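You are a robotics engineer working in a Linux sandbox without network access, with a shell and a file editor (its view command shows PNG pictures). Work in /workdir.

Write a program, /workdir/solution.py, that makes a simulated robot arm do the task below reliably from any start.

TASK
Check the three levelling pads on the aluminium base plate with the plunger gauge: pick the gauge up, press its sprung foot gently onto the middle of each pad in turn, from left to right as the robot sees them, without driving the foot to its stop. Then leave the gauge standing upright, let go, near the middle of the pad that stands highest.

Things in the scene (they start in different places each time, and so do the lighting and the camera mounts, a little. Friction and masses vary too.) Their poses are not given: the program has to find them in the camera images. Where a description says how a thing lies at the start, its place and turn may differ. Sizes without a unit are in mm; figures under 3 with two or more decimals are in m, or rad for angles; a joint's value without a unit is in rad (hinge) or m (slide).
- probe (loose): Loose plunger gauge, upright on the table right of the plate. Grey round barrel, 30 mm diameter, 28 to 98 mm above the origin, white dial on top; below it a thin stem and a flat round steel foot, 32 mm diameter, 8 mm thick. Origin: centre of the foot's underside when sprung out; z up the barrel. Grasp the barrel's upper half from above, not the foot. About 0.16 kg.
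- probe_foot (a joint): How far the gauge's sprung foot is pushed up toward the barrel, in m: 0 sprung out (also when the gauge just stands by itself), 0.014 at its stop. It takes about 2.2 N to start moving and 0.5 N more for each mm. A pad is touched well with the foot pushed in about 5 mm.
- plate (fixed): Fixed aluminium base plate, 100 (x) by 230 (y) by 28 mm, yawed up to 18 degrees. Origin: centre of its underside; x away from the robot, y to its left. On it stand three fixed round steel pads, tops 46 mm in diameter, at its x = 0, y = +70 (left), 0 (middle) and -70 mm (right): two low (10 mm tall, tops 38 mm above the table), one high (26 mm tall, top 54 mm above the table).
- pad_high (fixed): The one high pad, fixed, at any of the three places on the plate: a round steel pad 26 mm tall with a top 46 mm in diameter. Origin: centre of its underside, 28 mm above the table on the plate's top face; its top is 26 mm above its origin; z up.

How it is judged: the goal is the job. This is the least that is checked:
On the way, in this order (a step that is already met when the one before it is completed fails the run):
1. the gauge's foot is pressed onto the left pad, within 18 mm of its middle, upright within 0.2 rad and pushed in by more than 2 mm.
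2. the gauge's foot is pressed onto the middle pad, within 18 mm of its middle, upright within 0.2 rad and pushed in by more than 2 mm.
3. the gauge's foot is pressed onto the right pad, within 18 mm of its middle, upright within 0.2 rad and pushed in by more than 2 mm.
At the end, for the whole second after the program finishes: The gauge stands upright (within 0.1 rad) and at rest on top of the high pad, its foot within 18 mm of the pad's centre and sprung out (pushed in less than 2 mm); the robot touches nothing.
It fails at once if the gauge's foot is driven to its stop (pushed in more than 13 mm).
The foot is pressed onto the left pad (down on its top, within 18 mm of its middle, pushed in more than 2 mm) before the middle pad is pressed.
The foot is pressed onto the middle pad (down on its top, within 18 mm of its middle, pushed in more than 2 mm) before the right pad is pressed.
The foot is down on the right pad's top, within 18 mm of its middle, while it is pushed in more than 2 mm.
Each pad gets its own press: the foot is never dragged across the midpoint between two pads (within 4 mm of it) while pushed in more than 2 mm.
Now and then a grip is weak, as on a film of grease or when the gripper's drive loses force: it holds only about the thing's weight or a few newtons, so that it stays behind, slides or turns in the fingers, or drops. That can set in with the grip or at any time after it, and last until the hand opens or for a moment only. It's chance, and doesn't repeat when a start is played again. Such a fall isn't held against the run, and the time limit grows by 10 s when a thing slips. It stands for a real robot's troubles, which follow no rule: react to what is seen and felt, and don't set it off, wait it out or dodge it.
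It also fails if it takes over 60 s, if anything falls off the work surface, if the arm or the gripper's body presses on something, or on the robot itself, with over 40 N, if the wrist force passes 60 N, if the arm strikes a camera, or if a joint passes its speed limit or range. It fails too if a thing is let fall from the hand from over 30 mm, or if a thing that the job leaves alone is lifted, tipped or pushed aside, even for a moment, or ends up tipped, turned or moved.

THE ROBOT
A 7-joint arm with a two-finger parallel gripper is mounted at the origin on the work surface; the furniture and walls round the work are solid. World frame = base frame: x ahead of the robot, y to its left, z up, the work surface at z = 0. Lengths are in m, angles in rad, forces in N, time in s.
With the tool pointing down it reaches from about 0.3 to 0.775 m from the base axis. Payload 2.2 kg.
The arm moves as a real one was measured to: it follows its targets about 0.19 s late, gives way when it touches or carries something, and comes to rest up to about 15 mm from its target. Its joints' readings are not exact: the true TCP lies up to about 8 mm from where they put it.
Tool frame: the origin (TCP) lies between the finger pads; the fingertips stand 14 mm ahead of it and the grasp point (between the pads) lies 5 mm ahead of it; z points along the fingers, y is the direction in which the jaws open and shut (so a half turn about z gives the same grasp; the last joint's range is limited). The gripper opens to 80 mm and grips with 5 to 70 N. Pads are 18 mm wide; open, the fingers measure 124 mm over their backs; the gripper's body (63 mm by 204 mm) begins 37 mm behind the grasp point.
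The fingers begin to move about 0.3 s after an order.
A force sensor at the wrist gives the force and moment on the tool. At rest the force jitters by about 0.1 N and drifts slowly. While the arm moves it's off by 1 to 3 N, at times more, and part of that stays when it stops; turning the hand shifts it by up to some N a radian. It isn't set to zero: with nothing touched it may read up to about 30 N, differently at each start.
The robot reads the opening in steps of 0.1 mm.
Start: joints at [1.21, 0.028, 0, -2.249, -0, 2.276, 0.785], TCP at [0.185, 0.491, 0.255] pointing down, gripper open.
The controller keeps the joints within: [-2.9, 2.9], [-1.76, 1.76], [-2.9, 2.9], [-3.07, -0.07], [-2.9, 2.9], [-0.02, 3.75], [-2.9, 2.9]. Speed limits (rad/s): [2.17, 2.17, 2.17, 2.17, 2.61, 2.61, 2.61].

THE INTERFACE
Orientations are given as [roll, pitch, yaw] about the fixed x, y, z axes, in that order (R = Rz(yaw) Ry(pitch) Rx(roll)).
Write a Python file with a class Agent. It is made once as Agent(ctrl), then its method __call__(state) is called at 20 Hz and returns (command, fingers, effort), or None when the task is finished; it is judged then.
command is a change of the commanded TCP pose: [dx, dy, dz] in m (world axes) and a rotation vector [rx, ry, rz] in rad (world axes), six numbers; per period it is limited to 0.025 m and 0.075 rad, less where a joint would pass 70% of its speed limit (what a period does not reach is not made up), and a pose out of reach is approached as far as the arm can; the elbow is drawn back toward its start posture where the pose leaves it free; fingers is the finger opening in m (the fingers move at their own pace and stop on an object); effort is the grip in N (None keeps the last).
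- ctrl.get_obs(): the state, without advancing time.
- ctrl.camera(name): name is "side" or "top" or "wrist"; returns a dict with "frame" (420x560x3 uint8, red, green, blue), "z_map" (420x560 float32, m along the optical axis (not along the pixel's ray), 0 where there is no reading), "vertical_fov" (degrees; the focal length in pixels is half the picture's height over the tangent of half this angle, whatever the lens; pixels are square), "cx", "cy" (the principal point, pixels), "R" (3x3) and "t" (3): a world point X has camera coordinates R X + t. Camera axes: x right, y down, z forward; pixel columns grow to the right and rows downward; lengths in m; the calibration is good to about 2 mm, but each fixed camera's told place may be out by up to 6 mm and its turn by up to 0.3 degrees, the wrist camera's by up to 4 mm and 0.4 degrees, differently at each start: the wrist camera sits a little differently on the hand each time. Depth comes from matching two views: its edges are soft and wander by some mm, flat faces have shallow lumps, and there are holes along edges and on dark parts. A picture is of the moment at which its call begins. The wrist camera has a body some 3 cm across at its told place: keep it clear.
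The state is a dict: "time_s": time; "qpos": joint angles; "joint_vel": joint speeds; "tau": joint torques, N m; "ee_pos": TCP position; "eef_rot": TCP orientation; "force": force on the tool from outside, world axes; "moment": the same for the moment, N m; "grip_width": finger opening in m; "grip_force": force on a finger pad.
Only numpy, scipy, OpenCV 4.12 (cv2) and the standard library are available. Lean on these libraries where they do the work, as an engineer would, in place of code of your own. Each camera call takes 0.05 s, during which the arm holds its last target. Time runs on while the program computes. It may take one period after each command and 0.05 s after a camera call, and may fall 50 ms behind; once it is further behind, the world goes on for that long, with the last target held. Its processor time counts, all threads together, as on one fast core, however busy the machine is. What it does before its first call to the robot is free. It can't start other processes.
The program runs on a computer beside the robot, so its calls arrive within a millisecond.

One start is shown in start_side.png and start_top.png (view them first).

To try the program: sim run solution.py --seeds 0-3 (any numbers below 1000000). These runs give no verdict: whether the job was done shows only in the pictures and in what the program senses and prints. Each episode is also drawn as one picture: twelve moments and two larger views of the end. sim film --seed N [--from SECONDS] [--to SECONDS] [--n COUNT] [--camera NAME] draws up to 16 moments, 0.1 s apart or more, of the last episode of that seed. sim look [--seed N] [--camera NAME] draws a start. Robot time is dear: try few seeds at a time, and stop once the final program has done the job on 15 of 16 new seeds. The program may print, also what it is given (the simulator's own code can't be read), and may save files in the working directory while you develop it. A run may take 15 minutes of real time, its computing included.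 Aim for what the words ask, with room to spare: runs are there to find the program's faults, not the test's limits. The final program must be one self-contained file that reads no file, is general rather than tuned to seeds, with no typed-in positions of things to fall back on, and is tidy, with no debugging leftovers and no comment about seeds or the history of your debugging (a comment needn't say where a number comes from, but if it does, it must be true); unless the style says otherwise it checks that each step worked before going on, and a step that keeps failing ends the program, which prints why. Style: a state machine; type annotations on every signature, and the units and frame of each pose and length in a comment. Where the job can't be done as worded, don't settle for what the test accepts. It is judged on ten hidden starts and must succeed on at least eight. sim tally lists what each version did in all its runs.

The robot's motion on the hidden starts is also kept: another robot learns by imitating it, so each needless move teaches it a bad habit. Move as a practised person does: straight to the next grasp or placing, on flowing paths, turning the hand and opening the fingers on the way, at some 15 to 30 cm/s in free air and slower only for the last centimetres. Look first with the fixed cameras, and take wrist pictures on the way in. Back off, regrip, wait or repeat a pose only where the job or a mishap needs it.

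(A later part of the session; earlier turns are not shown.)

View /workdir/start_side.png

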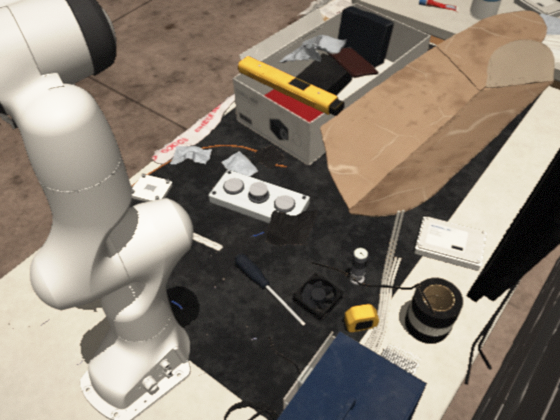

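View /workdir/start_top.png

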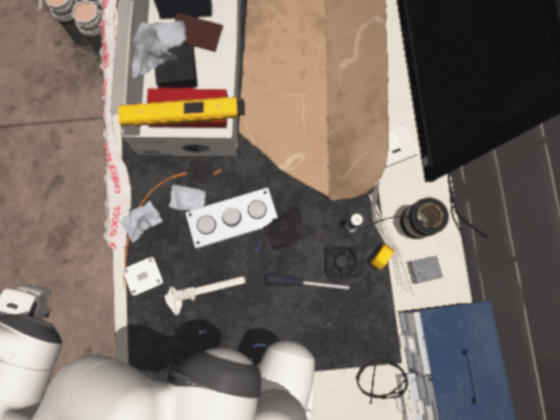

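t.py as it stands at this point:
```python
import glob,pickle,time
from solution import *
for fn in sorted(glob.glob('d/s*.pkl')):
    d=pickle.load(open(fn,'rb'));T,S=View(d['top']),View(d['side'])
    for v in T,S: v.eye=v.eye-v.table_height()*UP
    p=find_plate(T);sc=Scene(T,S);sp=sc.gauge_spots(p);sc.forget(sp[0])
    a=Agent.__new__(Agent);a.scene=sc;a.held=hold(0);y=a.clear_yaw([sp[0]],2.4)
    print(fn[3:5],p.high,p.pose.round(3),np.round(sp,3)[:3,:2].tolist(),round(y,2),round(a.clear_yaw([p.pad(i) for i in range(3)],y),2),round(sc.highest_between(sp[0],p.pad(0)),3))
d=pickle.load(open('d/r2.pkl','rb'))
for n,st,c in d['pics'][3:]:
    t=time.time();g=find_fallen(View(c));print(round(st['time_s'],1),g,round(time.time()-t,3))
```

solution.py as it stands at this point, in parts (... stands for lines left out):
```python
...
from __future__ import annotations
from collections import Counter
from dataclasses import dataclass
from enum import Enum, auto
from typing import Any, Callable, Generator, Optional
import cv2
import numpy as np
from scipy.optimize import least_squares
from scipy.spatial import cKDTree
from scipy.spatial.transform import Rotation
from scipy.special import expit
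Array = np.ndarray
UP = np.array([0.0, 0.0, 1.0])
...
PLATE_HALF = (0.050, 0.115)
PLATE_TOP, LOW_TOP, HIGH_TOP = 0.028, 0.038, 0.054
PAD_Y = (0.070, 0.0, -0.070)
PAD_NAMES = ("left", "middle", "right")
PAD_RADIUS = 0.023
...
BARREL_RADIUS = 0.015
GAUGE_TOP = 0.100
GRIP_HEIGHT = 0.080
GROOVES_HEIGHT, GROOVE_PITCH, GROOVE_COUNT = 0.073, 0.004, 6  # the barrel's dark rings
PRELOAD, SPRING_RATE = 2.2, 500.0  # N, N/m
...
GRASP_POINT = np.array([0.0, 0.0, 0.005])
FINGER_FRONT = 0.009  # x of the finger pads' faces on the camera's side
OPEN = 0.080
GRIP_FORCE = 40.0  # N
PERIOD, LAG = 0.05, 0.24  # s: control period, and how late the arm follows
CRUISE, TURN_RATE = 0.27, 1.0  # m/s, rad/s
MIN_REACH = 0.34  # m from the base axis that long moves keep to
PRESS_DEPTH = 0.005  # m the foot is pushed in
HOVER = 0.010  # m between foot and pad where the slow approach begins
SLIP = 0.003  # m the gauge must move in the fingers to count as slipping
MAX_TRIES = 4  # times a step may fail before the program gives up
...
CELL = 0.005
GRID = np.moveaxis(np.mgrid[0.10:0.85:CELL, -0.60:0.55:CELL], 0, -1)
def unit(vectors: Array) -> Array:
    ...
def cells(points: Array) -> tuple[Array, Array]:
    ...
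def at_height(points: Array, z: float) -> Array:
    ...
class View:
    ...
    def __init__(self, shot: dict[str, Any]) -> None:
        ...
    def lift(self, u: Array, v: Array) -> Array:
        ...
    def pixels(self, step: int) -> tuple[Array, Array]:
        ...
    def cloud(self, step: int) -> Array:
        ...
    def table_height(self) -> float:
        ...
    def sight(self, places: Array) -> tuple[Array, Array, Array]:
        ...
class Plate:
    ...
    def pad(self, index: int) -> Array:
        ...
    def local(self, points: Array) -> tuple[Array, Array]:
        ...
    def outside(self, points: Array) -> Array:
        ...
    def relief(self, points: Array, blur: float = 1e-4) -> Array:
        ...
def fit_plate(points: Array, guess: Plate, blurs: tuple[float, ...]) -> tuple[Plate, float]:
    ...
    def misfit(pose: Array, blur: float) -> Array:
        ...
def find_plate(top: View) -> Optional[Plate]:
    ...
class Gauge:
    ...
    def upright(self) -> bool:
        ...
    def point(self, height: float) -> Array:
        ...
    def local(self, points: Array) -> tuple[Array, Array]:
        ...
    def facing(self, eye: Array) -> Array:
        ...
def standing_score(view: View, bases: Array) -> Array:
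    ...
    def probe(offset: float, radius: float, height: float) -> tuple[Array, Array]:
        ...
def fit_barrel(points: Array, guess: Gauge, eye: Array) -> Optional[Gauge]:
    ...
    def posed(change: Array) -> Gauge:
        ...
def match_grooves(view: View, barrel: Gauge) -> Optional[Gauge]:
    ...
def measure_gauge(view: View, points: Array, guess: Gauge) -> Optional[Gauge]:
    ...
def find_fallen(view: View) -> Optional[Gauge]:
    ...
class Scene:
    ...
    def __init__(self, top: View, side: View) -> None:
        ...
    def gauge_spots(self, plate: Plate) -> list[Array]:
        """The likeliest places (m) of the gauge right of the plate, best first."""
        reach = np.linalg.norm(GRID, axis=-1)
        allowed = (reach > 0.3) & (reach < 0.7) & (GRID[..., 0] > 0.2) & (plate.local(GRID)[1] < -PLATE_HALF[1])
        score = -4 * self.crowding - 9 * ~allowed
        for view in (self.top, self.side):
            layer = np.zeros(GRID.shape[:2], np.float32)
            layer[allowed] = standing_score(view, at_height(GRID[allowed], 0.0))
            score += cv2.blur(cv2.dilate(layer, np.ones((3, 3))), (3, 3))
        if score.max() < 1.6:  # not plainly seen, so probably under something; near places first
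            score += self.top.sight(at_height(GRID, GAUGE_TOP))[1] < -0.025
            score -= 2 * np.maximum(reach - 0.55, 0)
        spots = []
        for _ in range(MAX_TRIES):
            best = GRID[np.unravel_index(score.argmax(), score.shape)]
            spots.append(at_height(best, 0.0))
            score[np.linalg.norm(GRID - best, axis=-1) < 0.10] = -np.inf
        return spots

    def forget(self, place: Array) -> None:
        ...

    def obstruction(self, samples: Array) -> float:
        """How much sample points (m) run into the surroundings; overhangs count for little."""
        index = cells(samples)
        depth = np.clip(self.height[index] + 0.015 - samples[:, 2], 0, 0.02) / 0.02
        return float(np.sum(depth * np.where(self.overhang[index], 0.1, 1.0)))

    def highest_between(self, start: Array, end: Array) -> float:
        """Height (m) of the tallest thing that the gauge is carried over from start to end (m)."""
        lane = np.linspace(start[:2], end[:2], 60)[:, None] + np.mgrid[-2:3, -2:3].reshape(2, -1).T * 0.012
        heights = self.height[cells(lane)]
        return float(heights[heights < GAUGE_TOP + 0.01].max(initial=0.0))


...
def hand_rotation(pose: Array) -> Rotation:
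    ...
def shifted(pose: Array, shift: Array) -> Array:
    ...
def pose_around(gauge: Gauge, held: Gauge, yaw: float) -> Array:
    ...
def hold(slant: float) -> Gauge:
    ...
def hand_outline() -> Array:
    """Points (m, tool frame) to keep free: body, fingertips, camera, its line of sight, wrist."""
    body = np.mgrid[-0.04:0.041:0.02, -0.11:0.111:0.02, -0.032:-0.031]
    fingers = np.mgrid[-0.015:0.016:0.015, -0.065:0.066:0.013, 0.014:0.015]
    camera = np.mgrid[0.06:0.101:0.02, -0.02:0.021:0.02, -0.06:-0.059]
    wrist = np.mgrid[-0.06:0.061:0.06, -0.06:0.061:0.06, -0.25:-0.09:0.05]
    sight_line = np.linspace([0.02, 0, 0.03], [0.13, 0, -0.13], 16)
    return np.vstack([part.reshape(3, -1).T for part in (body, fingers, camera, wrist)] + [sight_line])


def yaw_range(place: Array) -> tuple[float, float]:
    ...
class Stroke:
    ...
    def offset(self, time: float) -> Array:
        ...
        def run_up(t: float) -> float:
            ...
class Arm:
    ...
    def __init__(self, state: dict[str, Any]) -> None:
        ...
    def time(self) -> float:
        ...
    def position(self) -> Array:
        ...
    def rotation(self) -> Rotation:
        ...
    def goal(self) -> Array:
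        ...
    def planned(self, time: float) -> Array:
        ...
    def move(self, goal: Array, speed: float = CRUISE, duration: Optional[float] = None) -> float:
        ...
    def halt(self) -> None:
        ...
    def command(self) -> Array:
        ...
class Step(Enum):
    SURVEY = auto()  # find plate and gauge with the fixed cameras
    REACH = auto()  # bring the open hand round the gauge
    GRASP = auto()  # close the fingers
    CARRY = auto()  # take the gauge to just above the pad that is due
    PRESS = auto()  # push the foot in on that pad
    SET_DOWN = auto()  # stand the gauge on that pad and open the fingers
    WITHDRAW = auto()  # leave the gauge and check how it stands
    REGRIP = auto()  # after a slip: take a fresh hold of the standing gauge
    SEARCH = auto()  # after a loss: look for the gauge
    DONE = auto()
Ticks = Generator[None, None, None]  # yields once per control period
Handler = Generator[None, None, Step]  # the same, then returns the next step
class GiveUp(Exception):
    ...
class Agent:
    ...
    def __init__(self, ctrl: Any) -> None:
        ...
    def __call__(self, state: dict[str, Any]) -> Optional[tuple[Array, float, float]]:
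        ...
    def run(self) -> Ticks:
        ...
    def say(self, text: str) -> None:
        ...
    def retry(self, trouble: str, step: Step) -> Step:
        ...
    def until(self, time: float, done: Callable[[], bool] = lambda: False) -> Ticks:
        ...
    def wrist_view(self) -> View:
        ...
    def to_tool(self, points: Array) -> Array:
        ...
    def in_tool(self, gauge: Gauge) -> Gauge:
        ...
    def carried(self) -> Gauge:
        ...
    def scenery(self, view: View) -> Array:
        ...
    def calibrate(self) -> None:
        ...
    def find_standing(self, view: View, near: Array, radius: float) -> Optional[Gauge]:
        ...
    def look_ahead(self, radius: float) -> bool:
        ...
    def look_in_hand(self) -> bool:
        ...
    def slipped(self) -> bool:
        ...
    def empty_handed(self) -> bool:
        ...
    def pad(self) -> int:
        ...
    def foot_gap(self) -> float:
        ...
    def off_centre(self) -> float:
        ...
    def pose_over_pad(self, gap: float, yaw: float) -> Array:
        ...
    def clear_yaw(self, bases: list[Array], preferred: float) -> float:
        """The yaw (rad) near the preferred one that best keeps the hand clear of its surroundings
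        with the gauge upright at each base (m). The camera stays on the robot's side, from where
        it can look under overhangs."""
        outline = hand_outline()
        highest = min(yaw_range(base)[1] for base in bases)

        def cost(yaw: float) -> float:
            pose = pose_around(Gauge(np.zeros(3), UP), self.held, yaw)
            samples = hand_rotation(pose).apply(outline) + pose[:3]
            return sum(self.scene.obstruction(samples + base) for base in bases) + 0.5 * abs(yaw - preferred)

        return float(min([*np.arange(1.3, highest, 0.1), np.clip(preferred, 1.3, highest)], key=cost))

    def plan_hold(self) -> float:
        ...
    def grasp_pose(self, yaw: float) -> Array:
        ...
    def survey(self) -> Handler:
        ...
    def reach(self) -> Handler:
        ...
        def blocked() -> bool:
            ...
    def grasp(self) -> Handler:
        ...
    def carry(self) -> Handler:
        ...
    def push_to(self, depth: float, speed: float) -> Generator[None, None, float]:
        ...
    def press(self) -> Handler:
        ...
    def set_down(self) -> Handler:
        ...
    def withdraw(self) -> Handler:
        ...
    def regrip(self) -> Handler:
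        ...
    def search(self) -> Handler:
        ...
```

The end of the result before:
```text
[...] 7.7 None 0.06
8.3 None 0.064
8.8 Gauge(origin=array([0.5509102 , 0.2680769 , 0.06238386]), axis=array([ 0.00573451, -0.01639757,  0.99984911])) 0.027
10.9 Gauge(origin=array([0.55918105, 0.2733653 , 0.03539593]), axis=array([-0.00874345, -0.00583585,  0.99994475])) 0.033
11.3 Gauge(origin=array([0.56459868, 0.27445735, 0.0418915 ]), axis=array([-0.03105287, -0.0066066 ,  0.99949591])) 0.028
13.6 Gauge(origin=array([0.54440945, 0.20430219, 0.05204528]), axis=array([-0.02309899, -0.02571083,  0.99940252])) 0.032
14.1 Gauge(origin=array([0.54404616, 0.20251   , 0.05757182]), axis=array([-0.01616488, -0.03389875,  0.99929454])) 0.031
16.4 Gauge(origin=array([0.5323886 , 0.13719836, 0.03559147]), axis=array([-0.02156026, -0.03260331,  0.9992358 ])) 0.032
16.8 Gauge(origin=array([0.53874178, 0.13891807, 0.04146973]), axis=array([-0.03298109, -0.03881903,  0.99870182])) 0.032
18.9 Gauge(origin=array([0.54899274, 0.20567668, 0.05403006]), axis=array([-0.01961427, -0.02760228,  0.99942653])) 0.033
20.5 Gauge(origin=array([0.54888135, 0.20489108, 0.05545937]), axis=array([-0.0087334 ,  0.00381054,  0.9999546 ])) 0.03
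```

```bash
cd /workdir; cat > t2.py <<'E'
import glob,pickle,time
from solution import *
ims=[]
for s in (0,6,12,14):
    d=pickle.load(open(f'd/s{s:02d}.pkl','rb'));T,S=View(d['top']),View(d['side'])
    for v in T,S: v.eye=v.eye-v.table_height()*UP
    sc=Scene(T,S)
    L=[standing_score(v,at_height(GRID.reshape(-1,2),0)).reshape(GRID.shape[:2]) for v in(T,S)]
    col=lambda a:cv2.resize(cv2.applyColorMap(np.clip(a*255,0,255).astype('u1'),cv2.COLORMAP_TURBO)[100:40:-1,120:40:-1],(400,300),interpolation=0)
    v,u=np.mgrid[:420,:560];h=S.lift(u,v)[...,2]
    ims.append(np.hstack([col(L[0]/2+.5),col(L[1]/2+.5),col(sc.crowding*4),cv2.resize(d['side']['frame'][170:260,310:430,::-1],(400,300),interpolation=0),cv2.resize(cv2.applyColorMap(np.clip(h/.15*255,0,255).astype('u1'),cv2.COLORMAP_TURBO)[170:260,310:430],(400,300),interpolation=0)]))
    P=T.cloud(1);P=P[np.linalg.norm(P[:,:2]-[.385,-.415],axis=1)<.05];print(np.percentile(P[:,2],[50,75,90]))
cv2.imwrite('a.png',np.vstack(ims))
E
python3 t2.py
```

View /workdir/a.png

```text
[0.08485037 0.1042554  0.10821613]
[0.08695325 0.10486178 0.10853267]
[0.0947904  0.10431613 0.1073496 ]
[0.09481924 0.10537195 0.10842119]
```

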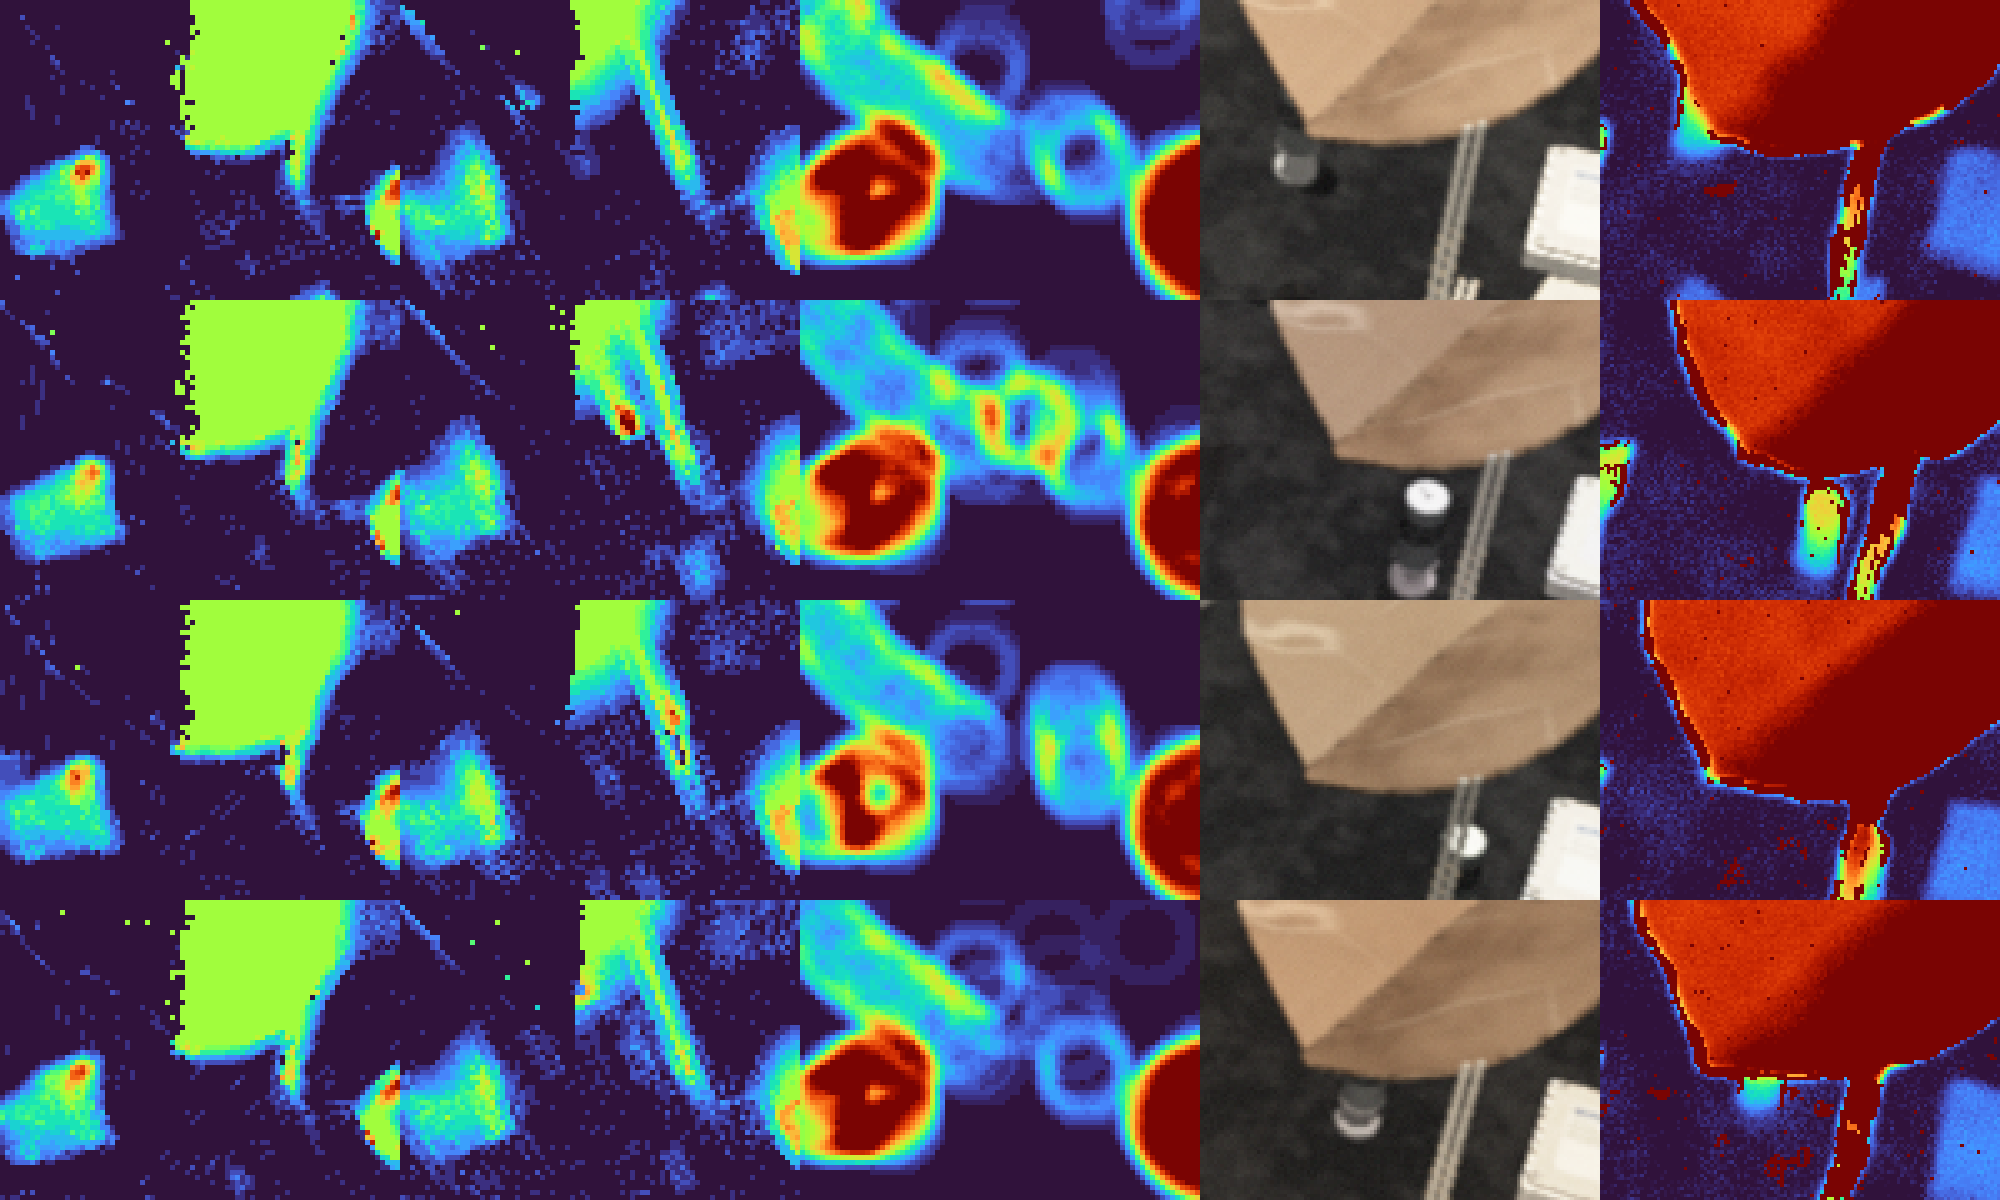

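```bash
cd /workdir; python3 - <<'E'
s=open('solution.py').read()
def rep(a,b):
    global s
    assert s.count(a)==1,a
    s=s.replace(a,b)
rep('''        score = -4 * self.crowding - 9 * ~allowed
        for view in (self.top, self.side):
            layer = np.zeros(GRID.shape[:2], np.float32)
            layer[allowed] = standing_score(view, at_height(GRID[allowed], 0.0))
            score += cv2.blur(cv2.dilate(layer, np.ones((3, 3))), (3, 3))
        if score.max() < 1.6:  # not plainly seen, so probably under something; near places first
            score += self.top.sight(at_height(GRID, GAUGE_TOP))[1] < -0.025
            score -= 2 * np.maximum(reach - 0.55, 0)
''','''        from_top, from_side = np.full((2, *allowed.shape), -1.0)
        for view, layer in ((self.top, from_top), (self.side, from_side)):
            layer[allowed] = standing_score(view, at_height(GRID[allowed], 0.0))
            layer[:] = cv2.blur(cv2.dilate(layer, np.ones((3, 3))), (3, 3))
        score = from_top + from_side - 4 * self.crowding
        if score.max() < 1.6:  # not plainly seen, so probably under something; near places first
            covered = self.top.sight(at_height(GRID, GAUGE_TOP))[1] < -0.025
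            score = np.where(covered, from_side + 1, score / 2) - 2 * np.maximum(reach - 0.55, 0)
''')
rep('''    def highest_between''','''    def screening(self, samples: Array) -> float:
        """How many sample points (m) on a line of sight touch a surface that was seen."""
        return float(np.sum(abs(self.height[cells(samples)] - samples[:, 2]) < 0.02))

    def highest_between''')
rep('''body, fingertips, camera, its line of sight, wrist.''','''body, fingertips, camera and wrist.''')
rep('''    sight_line = np.linspace([0.02, 0, 0.03], [0.13, 0, -0.13], 16)
    return np.vstack([part.reshape(3, -1).T for part in (body, fingers, camera, wrist)] + [sight_line])''','''    return np.vstack([part.reshape(3, -1).T for part in (body, fingers, camera, wrist)])''')
rep('''        outline = hand_outline()
''','''        outline = hand_outline()
        sight_line = np.linspace([0.02, 0, 0.03], [0.13, 0, -0.13], 16)  # m, tool frame: barrel to camera
''')
rep('''            samples = hand_rotation(pose).apply(outline) + pose[:3]
            return sum(self.scene.obstruction(samples + base) for base in bases) + 0.5 * abs(yaw - preferred)
''','''            hand, sight = (hand_rotation(pose).apply(part) + pose[:3] for part in (outline, sight_line))
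            in_the_way = sum(self.scene.obstruction(hand + base) + self.scene.screening(sight + base) for base in bases)
            return in_the_way + 0.5 * abs(yaw - preferred)
''')
rep("self.height[index] + 0.015 - samples[:, 2], 0, 0.02) / 0.02","self.height[index] + 0.010 - samples[:, 2], 0, 0.02) / 0.02")
open('solution.py','w').write(s)
E
python3 t.py | head -24
```

```text
00 1 [ 0.429  0.176 -0.211 -0.001] [[0.465, -0.27], [0.505, -0.485], [0.525, -0.17]] 2.7 2.7 0.089
01 0 [ 0.506  0.095  0.282 -0.002] [[0.33, -0.325], [0.445, -0.285], [0.34, -0.435]] 2.4 2.4 0.089
02 1 [ 0.54   0.211 -0.166  0.001] [[0.395, -0.18], [0.5, -0.465], [0.345, -0.425]] 2.6 2.6 0.091
03 2 [ 0.459  0.109  0.103 -0.002] [[0.45, -0.16], [0.495, -0.47], [0.55, -0.25]] 2.7 2.7 0.09
04 0 [ 0.467  0.249 -0.158 -0.001] [[0.365, -0.32], [0.49, -0.475], [0.335, -0.43]] 1.3 1.3 0.089
05 1 [ 0.505  0.094 -0.077 -0.   ] [[0.48, -0.12], [0.49, -0.47], [0.34, -0.43]] 2.9 2.9 0.058
06 1 [ 0.444  0.193 -0.009 -0.001] [[0.475, -0.23], [0.555, -0.09], [0.575, -0.215]] 2.6 2.6 0.08
07 2 [ 0.452  0.056 -0.107 -0.   ] [[0.425, -0.175], [0.5, -0.465], [0.445, -0.285]] 2.9 2.9 0.089
08 1 [ 0.454  0.081  0.174 -0.   ] [[0.415, -0.285], [0.49, -0.48], [0.61, -0.26]] 2.7 2.7 0.089
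09 0 [ 0.432  0.094  0.182 -0.001] [[0.445, -0.22], [0.5, -0.465], [0.415, -0.075]] 2.7 2.7 0.086
10 1 [ 0.444  0.059 -0.154 -0.   ] [[0.405, -0.225], [0.495, -0.46], [0.565, -0.225]] 2.8 2.8 0.086
11 2 [ 0.47   0.085 -0.211 -0.002] [[0.465, -0.135], [0.495, -0.465], [0.34, -0.425]] 2.9 2.9 0.069
12 0 [ 0.422  0.093 -0.124 -0.   ] [[0.49, -0.27], [0.5, -0.48], [0.535, -0.18]] 2.6 2.6 0.078
13 0 [ 0.538  0.064 -0.073 -0.   ] [[0.41, -0.17], [0.445, -0.29], [0.43, -0.415]] 2.8 2.8 0.091
14 1 [ 0.482  0.2    0.238 -0.001] [[0.5, -0.485], [0.51, -0.185], [0.445, -0.285]] 2.4 2.4 0.098
15 1 [ 0.455  0.211 -0.181  0.   ] [[0.405, -0.24], [0.425, -0.405], [0.64, -0.25]] 2.7 2.7 0.089
16 0 [ 0.526  0.03  -0.046 -0.001] [[0.44, -0.265], [0.495, -0.475], [0.415, -0.085]] 2.7 2.5 0.054
17 2 [ 0.481  0.236  0.004 -0.001] [[0.32, -0.305], [0.49, -0.47], [0.44, -0.29]] 2.4 2.4 0.086
18 2 [ 0.475  0.255 -0.136  0.   ] [[0.405, -0.235], [0.49, -0.465], [0.42, -0.075]] 2.8 2.8 0.09
19 0 [ 0.424  0.259 -0.187 -0.   ] [[0.425, -0.195], [0.505, -0.465], [0.345, -0.425]] 2.7 2.7 0.089
20 1 [ 0.432  0.142  0.058 -0.003] [[0.405, -0.195], [0.495, -0.475], [0.45, -0.295]] 2.6 2.6 0.088
21 2 [ 0.523  0.167 -0.17   0.   ] [[0.41, -0.2], [0.455, -0.29], [0.415, -0.075]] 2.7 2.7 0.09
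22 1 [ 0.477  0.014  0.127 -0.001] [[0.405, -0.21], [0.495, -0.47], [0.335, -0.43]] 2.8 2.8 0.092
23 2 [ 0.516  0.084 -0.14  -0.001] [[0.42, -0.155], [0.44, -0.295], [0.49, -0.47]] 2.4 2.4 0.089
```

```bash
cd /workdir; cat > t3.py <<'E'
import glob,pickle,time
from solution import *
np.set_printoptions(linewidth=200,suppress=True)
d=pickle.load(open('d/s00.pkl','rb'));T,S=View(d['top']),View(d['side'])
for v in T,S: v.eye=v.eye-v.table_height()*UP
W=S.lift(*np.meshgrid(np.arange(328,352,2),np.arange(200,228,2)))
for k in range(3): print((W[...,k]*1000).astype(int))
G=np.moveaxis(np.mgrid[.47:.54:.005,-.17:-.09:.005],0,-1)
for v in T,S: print(standing_score(v,at_height(G.reshape(-1,2),0)).reshape(G.shape[:2]).round(1))
print((T.sight(at_height(G,.1))[1]*1000).round())
E
python3 t3.py
```

```text
[[ 550  551  542  517  494 -272  468  466  469  472  471  472]
 [ 546  549  538 -272  497  487  472  463  466  463  464  468]
 [ 539  541  531  509  498  492  479  463  457  457  457  459]
 [ 533  534  528  503  499  495  486  466  454  447  449  451]
 [ 527  529 -272  503  497  495  491  475  453  446  442  445]
 [ 521  519  510  502  498  496  497  487 -272  459  454  448]
 [ 516  513  502  497  494  498  499  496  497 -272 -272 -272]
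 [ 508  509  505  497  497  498  502  504  512  518  527  535]
 [ 507  503  502  501  501  502  505  508  516  525  532  537]
 [ 498  495  500  501  503  505  511  514  520  522  528  532]
 [ 493  493  497  497  503  506  508  510  514  517  524  523]
 [ 488  492  492  495  496  501  503  506  509  515  519  519]
 [ 487  485  486  492  494  492  500  504  505  509  513 -272]
 [ 479  481  483  486  488  491  496 -272 -272 -272 -272  506]]
[[ -67  -72  -83 -103 -121 -553 -146 -152 -156 -159 -165 -169]
 [ -70  -74  -86 -553 -120 -131 -144 -155 -158 -164 -169 -172]
 [ -74  -79  -90 -108 -120 -129 -141 -155 -163 -168 -173 -177]
 [ -78  -83  -92 -112 -120 -127 -137 -154 -165 -174 -178 -181]
 [ -82  -86 -553 -112 -121 -128 -136 -149 -166 -175 -182 -185]
 [ -86  -93 -103 -113 -121 -128 -133 -143 -553 -168 -176 -184]
 [ -89  -96 -108 -117 -124 -127 -132 -139 -144 -553 -553 -553]
 [ -94  -99 -107 -117 -123 -128 -131 -135 -136 -139 -139 -141]
 [ -95 -103 -109 -115 -121 -126 -129 -133 -134 -135 -137 -140]
 [-101 -108 -111 -116 -120 -124 -127 -131 -133 -138 -140 -143]
 [-104 -109 -113 -118 -120 -125 -129 -133 -137 -141 -142 -148]
 [-107 -111 -116 -120 -125 -127 -132 -136 -140 -142 -145 -151]
 [-108 -115 -120 -122 -126 -133 -134 -138 -143 -146 -149 -553]
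 [-113 -118 -122 -126 -130 -134 -137 -553 -553 -553 -553 -159]]
[[   0    2   18   53   85 1048  124  129  129  129  133  134]
 [  -1   -1   16 1048   74   90  112  128  127  133  135  133]
 [   0    1   18   49   66   78   97  121  131  134  138  138]
 [   0    2   14   49   58   67   81  110  129  140  142  142]
 [   1    1 1048   42   54   60   69   92  124  136  144  144]
 [   1    7   22   37   46   52   55   70 1048  113  122  134]
 [   1    7   26   37   45   42   44   52   54 1048 1048 1048]
 [   3    7   16   30   33   36   33   35   29   24   15    9]
 [  -1    7   12   17   20   22   22   22   15    8    3    0]
 [   3   10    8    9   10   12    8    8    3    4    0    0]
 [   2    5    4    7    3    4    4    5    4    4   -1    3]
 [   1    0    3    4    6    2    4    3    3    0   -2    2]
 [  -3    2    4    0    1    7    1    0    1    0   -1 1048]
 [   0    1    1    1    3    2    0 1048 1048 1048 1048    5]]
[[-1.2 -1.4 -1.6 -1.8 -1.9 -1.  -0.9 -1.  -1.  -1.  -0.9 -1.  -1.  -1.  -1.  -1.  -1. ]
 [-0.8 -1.2 -1.3 -1.6 -1.7 -0.9 -1.  -0.9 -0.9 -1.  -0.9 -1.  -0.9 -1.  -1.  -1.  -1. ]
 [-1.  -1.  -1.  -1.2 -1.4 -1.7 -1.8 -0.9 -1.  -0.8 -1.  -1.  -0.9 -1.  -1.  -1.  -1. ]
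 [-1.  -1.  -1.  -1.  -1.2 -1.  -1.6 -1.8 -2.  -1.  -1.  -1.  -1.  -1.  -1.  -1.  -1. ]
 [-1.  -1.  -1.  -1.  -1.  -1.2 -1.4 -1.5 -1.6 -1.9 -2.  -1.  -1.  -1.  -1.  -1.  -1. ]
 [-1.  -1.  -1.  -1.  -1.  -1.  -1.  -1.  -1.  -1.5 -1.8 -1.9 -1.  -1.  -1.  -1.  -1. ]
 [-1.  -1.  -1.  -1.  -1.  -1.  -1.  -1.  -0.8 -0.7 -1.  -1.5 -1.9 -1.  -1.  -1.  -1. ]
 [-1.  -1.  -1.  -1.  -1.  -1.  -1.  -1.  -1.  -1.  -1.  -1.2 -1.5 -1.9 -0.9 -1.  -1. ]
 [-1.  -1.  -1.  -1.  -1.  -1.  -1.  -1.  -1.  -1.  -1.  -1.2 -1.2 -1.7 -1.9 -1.  -1. ]
 [-1.  -1.  -1.  -1.  -1.  -1.  -1.  -1.  -1.  -1.  -1.  -0.8 -1.1 -1.4 -1.7 -1.9 -0.9]
 [ 0.  -1.  -1.  -1.  -1.  -1.  -1.  -1.  -1.  -1.  -1.  -1.  -0.9 -1.2 -1.3 -1.5 -1.8]
 [ 0.  -1.  -1.  -1.  -1.  -1.  -1.  -1.  -1.  -1.  -1.  -1.  -1.  -1.1 -1.  -1.3 -1.4]
 [-1.  -1.  -1.  -1.  -1.  -1.  -1.  -1.  -1.  -1.  -1.  -1.  -0.9 -1.  -1.  -1.1 -1.2]
 [-1.  -1.  -1.  -1.  -1.  -1.  -1.  -1.  -1.  -1.  -1.  -1.  -1.  -1.  -1.  -1.  -1. ]
 [-1.  -1.  -1.  -1.  -1.  -1.  -1.  -1.  -1.  -1.  -1.  -1.  -1.  -1.  -1.  -1.  -1. ]]
[[-1.8 -1.8 -1.8 -1.8 -1.8 -1.8 -2.  -0.9 -1.  -1.  -0.9 -0.9 -1.  -1.  -1.  -1.  -1. ]
 [-1.8 -1.6 -1.7 -1.8 -1.8 -1.8 -1.8 -2.  -0.9 -1.  -0.8 -1.  -1.  -1.  -1.  -1.  -1. ]
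 [-1.7 -1.6 -1.6 -1.7 -1.7 -1.8 -1.7 -1.8 -1.7 -0.9 -1.  -0.8 -1.  -1.  -1.  -1.  -1. ]
 [-1.6 -1.7 -1.7 -1.7 -1.5 -1.5 -1.7 -1.6 -1.7 -1.8 -0.8 -0.8 -0.9 -1.  -1.  -1.  -1. ]
 [-1.6 -1.6 -1.5 -1.5 -1.4 -1.4 -1.3 -1.3 -1.1 -1.2 -1.2 -0.8 -0.8 -1.  -1.  -1.  -1. ]
 [-0.5 -1.5 -1.5 -1.5 -1.3 -1.2 -1.1 -0.9 -0.6 -0.9 -0.4 -1.2 -0.5 -0.8 -1.  -1.  -1. ]
 [-1.4 -1.4 -1.4 -1.3 -1.3 -1.2 -0.9 -0.7 -0.5 -0.3 -0.9 -1.2 -1.2 -0.5 -1.  -1.  -1. ]
 [-0.3 -1.3 -1.3 -1.3 -1.2 -1.1 -0.9 -0.7 -0.8 -0.8 -0.5 -0.9 -1.2 -1.2 -0.8 -0.9 -1. ]
 [-0.3 -1.2 -1.2 -1.2 -1.2 -1.1 -1.  -0.9 -0.8 -0.8 -0.5 -0.8 -1.2 -1.2 -1.4 -1.9 -2. ]
 [-0.2 -1.2 -1.2 -1.2 -1.  -1.  -1.  -1.  -0.9 -0.8 -0.8 -0.7 -1.  -1.3 -1.1 -1.7 -1.9]
 [-0.1 -1.1 -1.  -1.  -1.  -1.  -1.  -1.  -1.  -1.  -0.9 -0.9 -0.9 -1.3 -1.4 -1.5 -1.8]
 [ 0.  -1.  -1.  -1.  -1.  -1.  -1.  -1.  -1.  -1.  -1.  -1.  -0.9 -0.9 -1.3 -1.4 -1.5]
 [ 0.  -1.  -1.  -1.  -1.  -1.  -1.  -1.  -1.  -1.  -1.  -1.  -1.  -1.  -1.2 -1.3 -1.4]
 [-1.  -1.  -1.  -1.  -1.  -1.  -1.  -1.  -1.  -1.  -1.  -1.  -1.  -1.  -0.9 -1.2 -1.3]
 [-1.  -1.  -1.  -1.  -1.  -1.  -1.  -1.  -1.  -1.  -1.  -1.  -1.  -1.  -1.  -0.9 -1.2]]
[[-29. -28. -22.  -4.  nan  78. 101. 106. 111. 100. 102. 101. 104. 103.  99.  98.  99.]
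 [-31. -33. -30. -22.  nan  nan  nan  95.  nan  99.  98.  98. 105. 104. 101. 108. 103.]
 [-32. -32. -33. -31. -10.  nan  nan  80.  94.  90.  82.  93.  96. 102. 103. 102. 105.]
 [-33. -33. -32. -32. -27. -13.  17.  nan  56.  63.  69.  75.  90.  99.  98. 104. 105.]
 [-28. -31. -29. -36. -36. -31. -27. -10.  13.  30.  40.  58.  79.  98. 103. 103. 104.]
 [-33. -31. -32. -34. -30. -34. -31. -34. -25. -11.  16.  31.  59.  89.  98. 105.  97.]
 [-34. -30. -29. -27. -30. -34. -39. -37. -35. -30. -20.  nan  23.  71.  93.  94. 101.]
 [-36. -29. -27. -29. -35. -28. -39. -31. -36. -31. -30. -23.  nan  nan  79.  90.  99.]
 [-32. -35. -34. -30. -30. -32. -36. -34. -33. -29. -26. -32. -23.  12.  33.  72.  94.]
 [-36. -38. -33. -36. -36. -28. -33. -34. -32. -34. -33. -29. -29. -23.   5.  nan  nan]
 [-36. -35. -29. -35. -33. -33. -30.  nan -34. -31. -31. -33. -31. -32. -31. -19.  nan]
 [-34. -35. -37. -33. -34. -33. -31. -28. -34. -28. -36. -30. -34. -33. -32. -31. -26.]
 [-40. -32. -35. -32. -38. -30. -32. -33. -30. -31. -30. -31. -33. -35. -32. -31. -33.]
 [-34. -40. -34. -38. -34. -31. -34. -36. -31. -32. -34. -30. -32. -33. -33. -32. -34.]
 [-39. -35. -33. -29. -34. -36. -35. -34. -32. -33. -29. -32. -30. -27. -34. -34. -27.]]
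```

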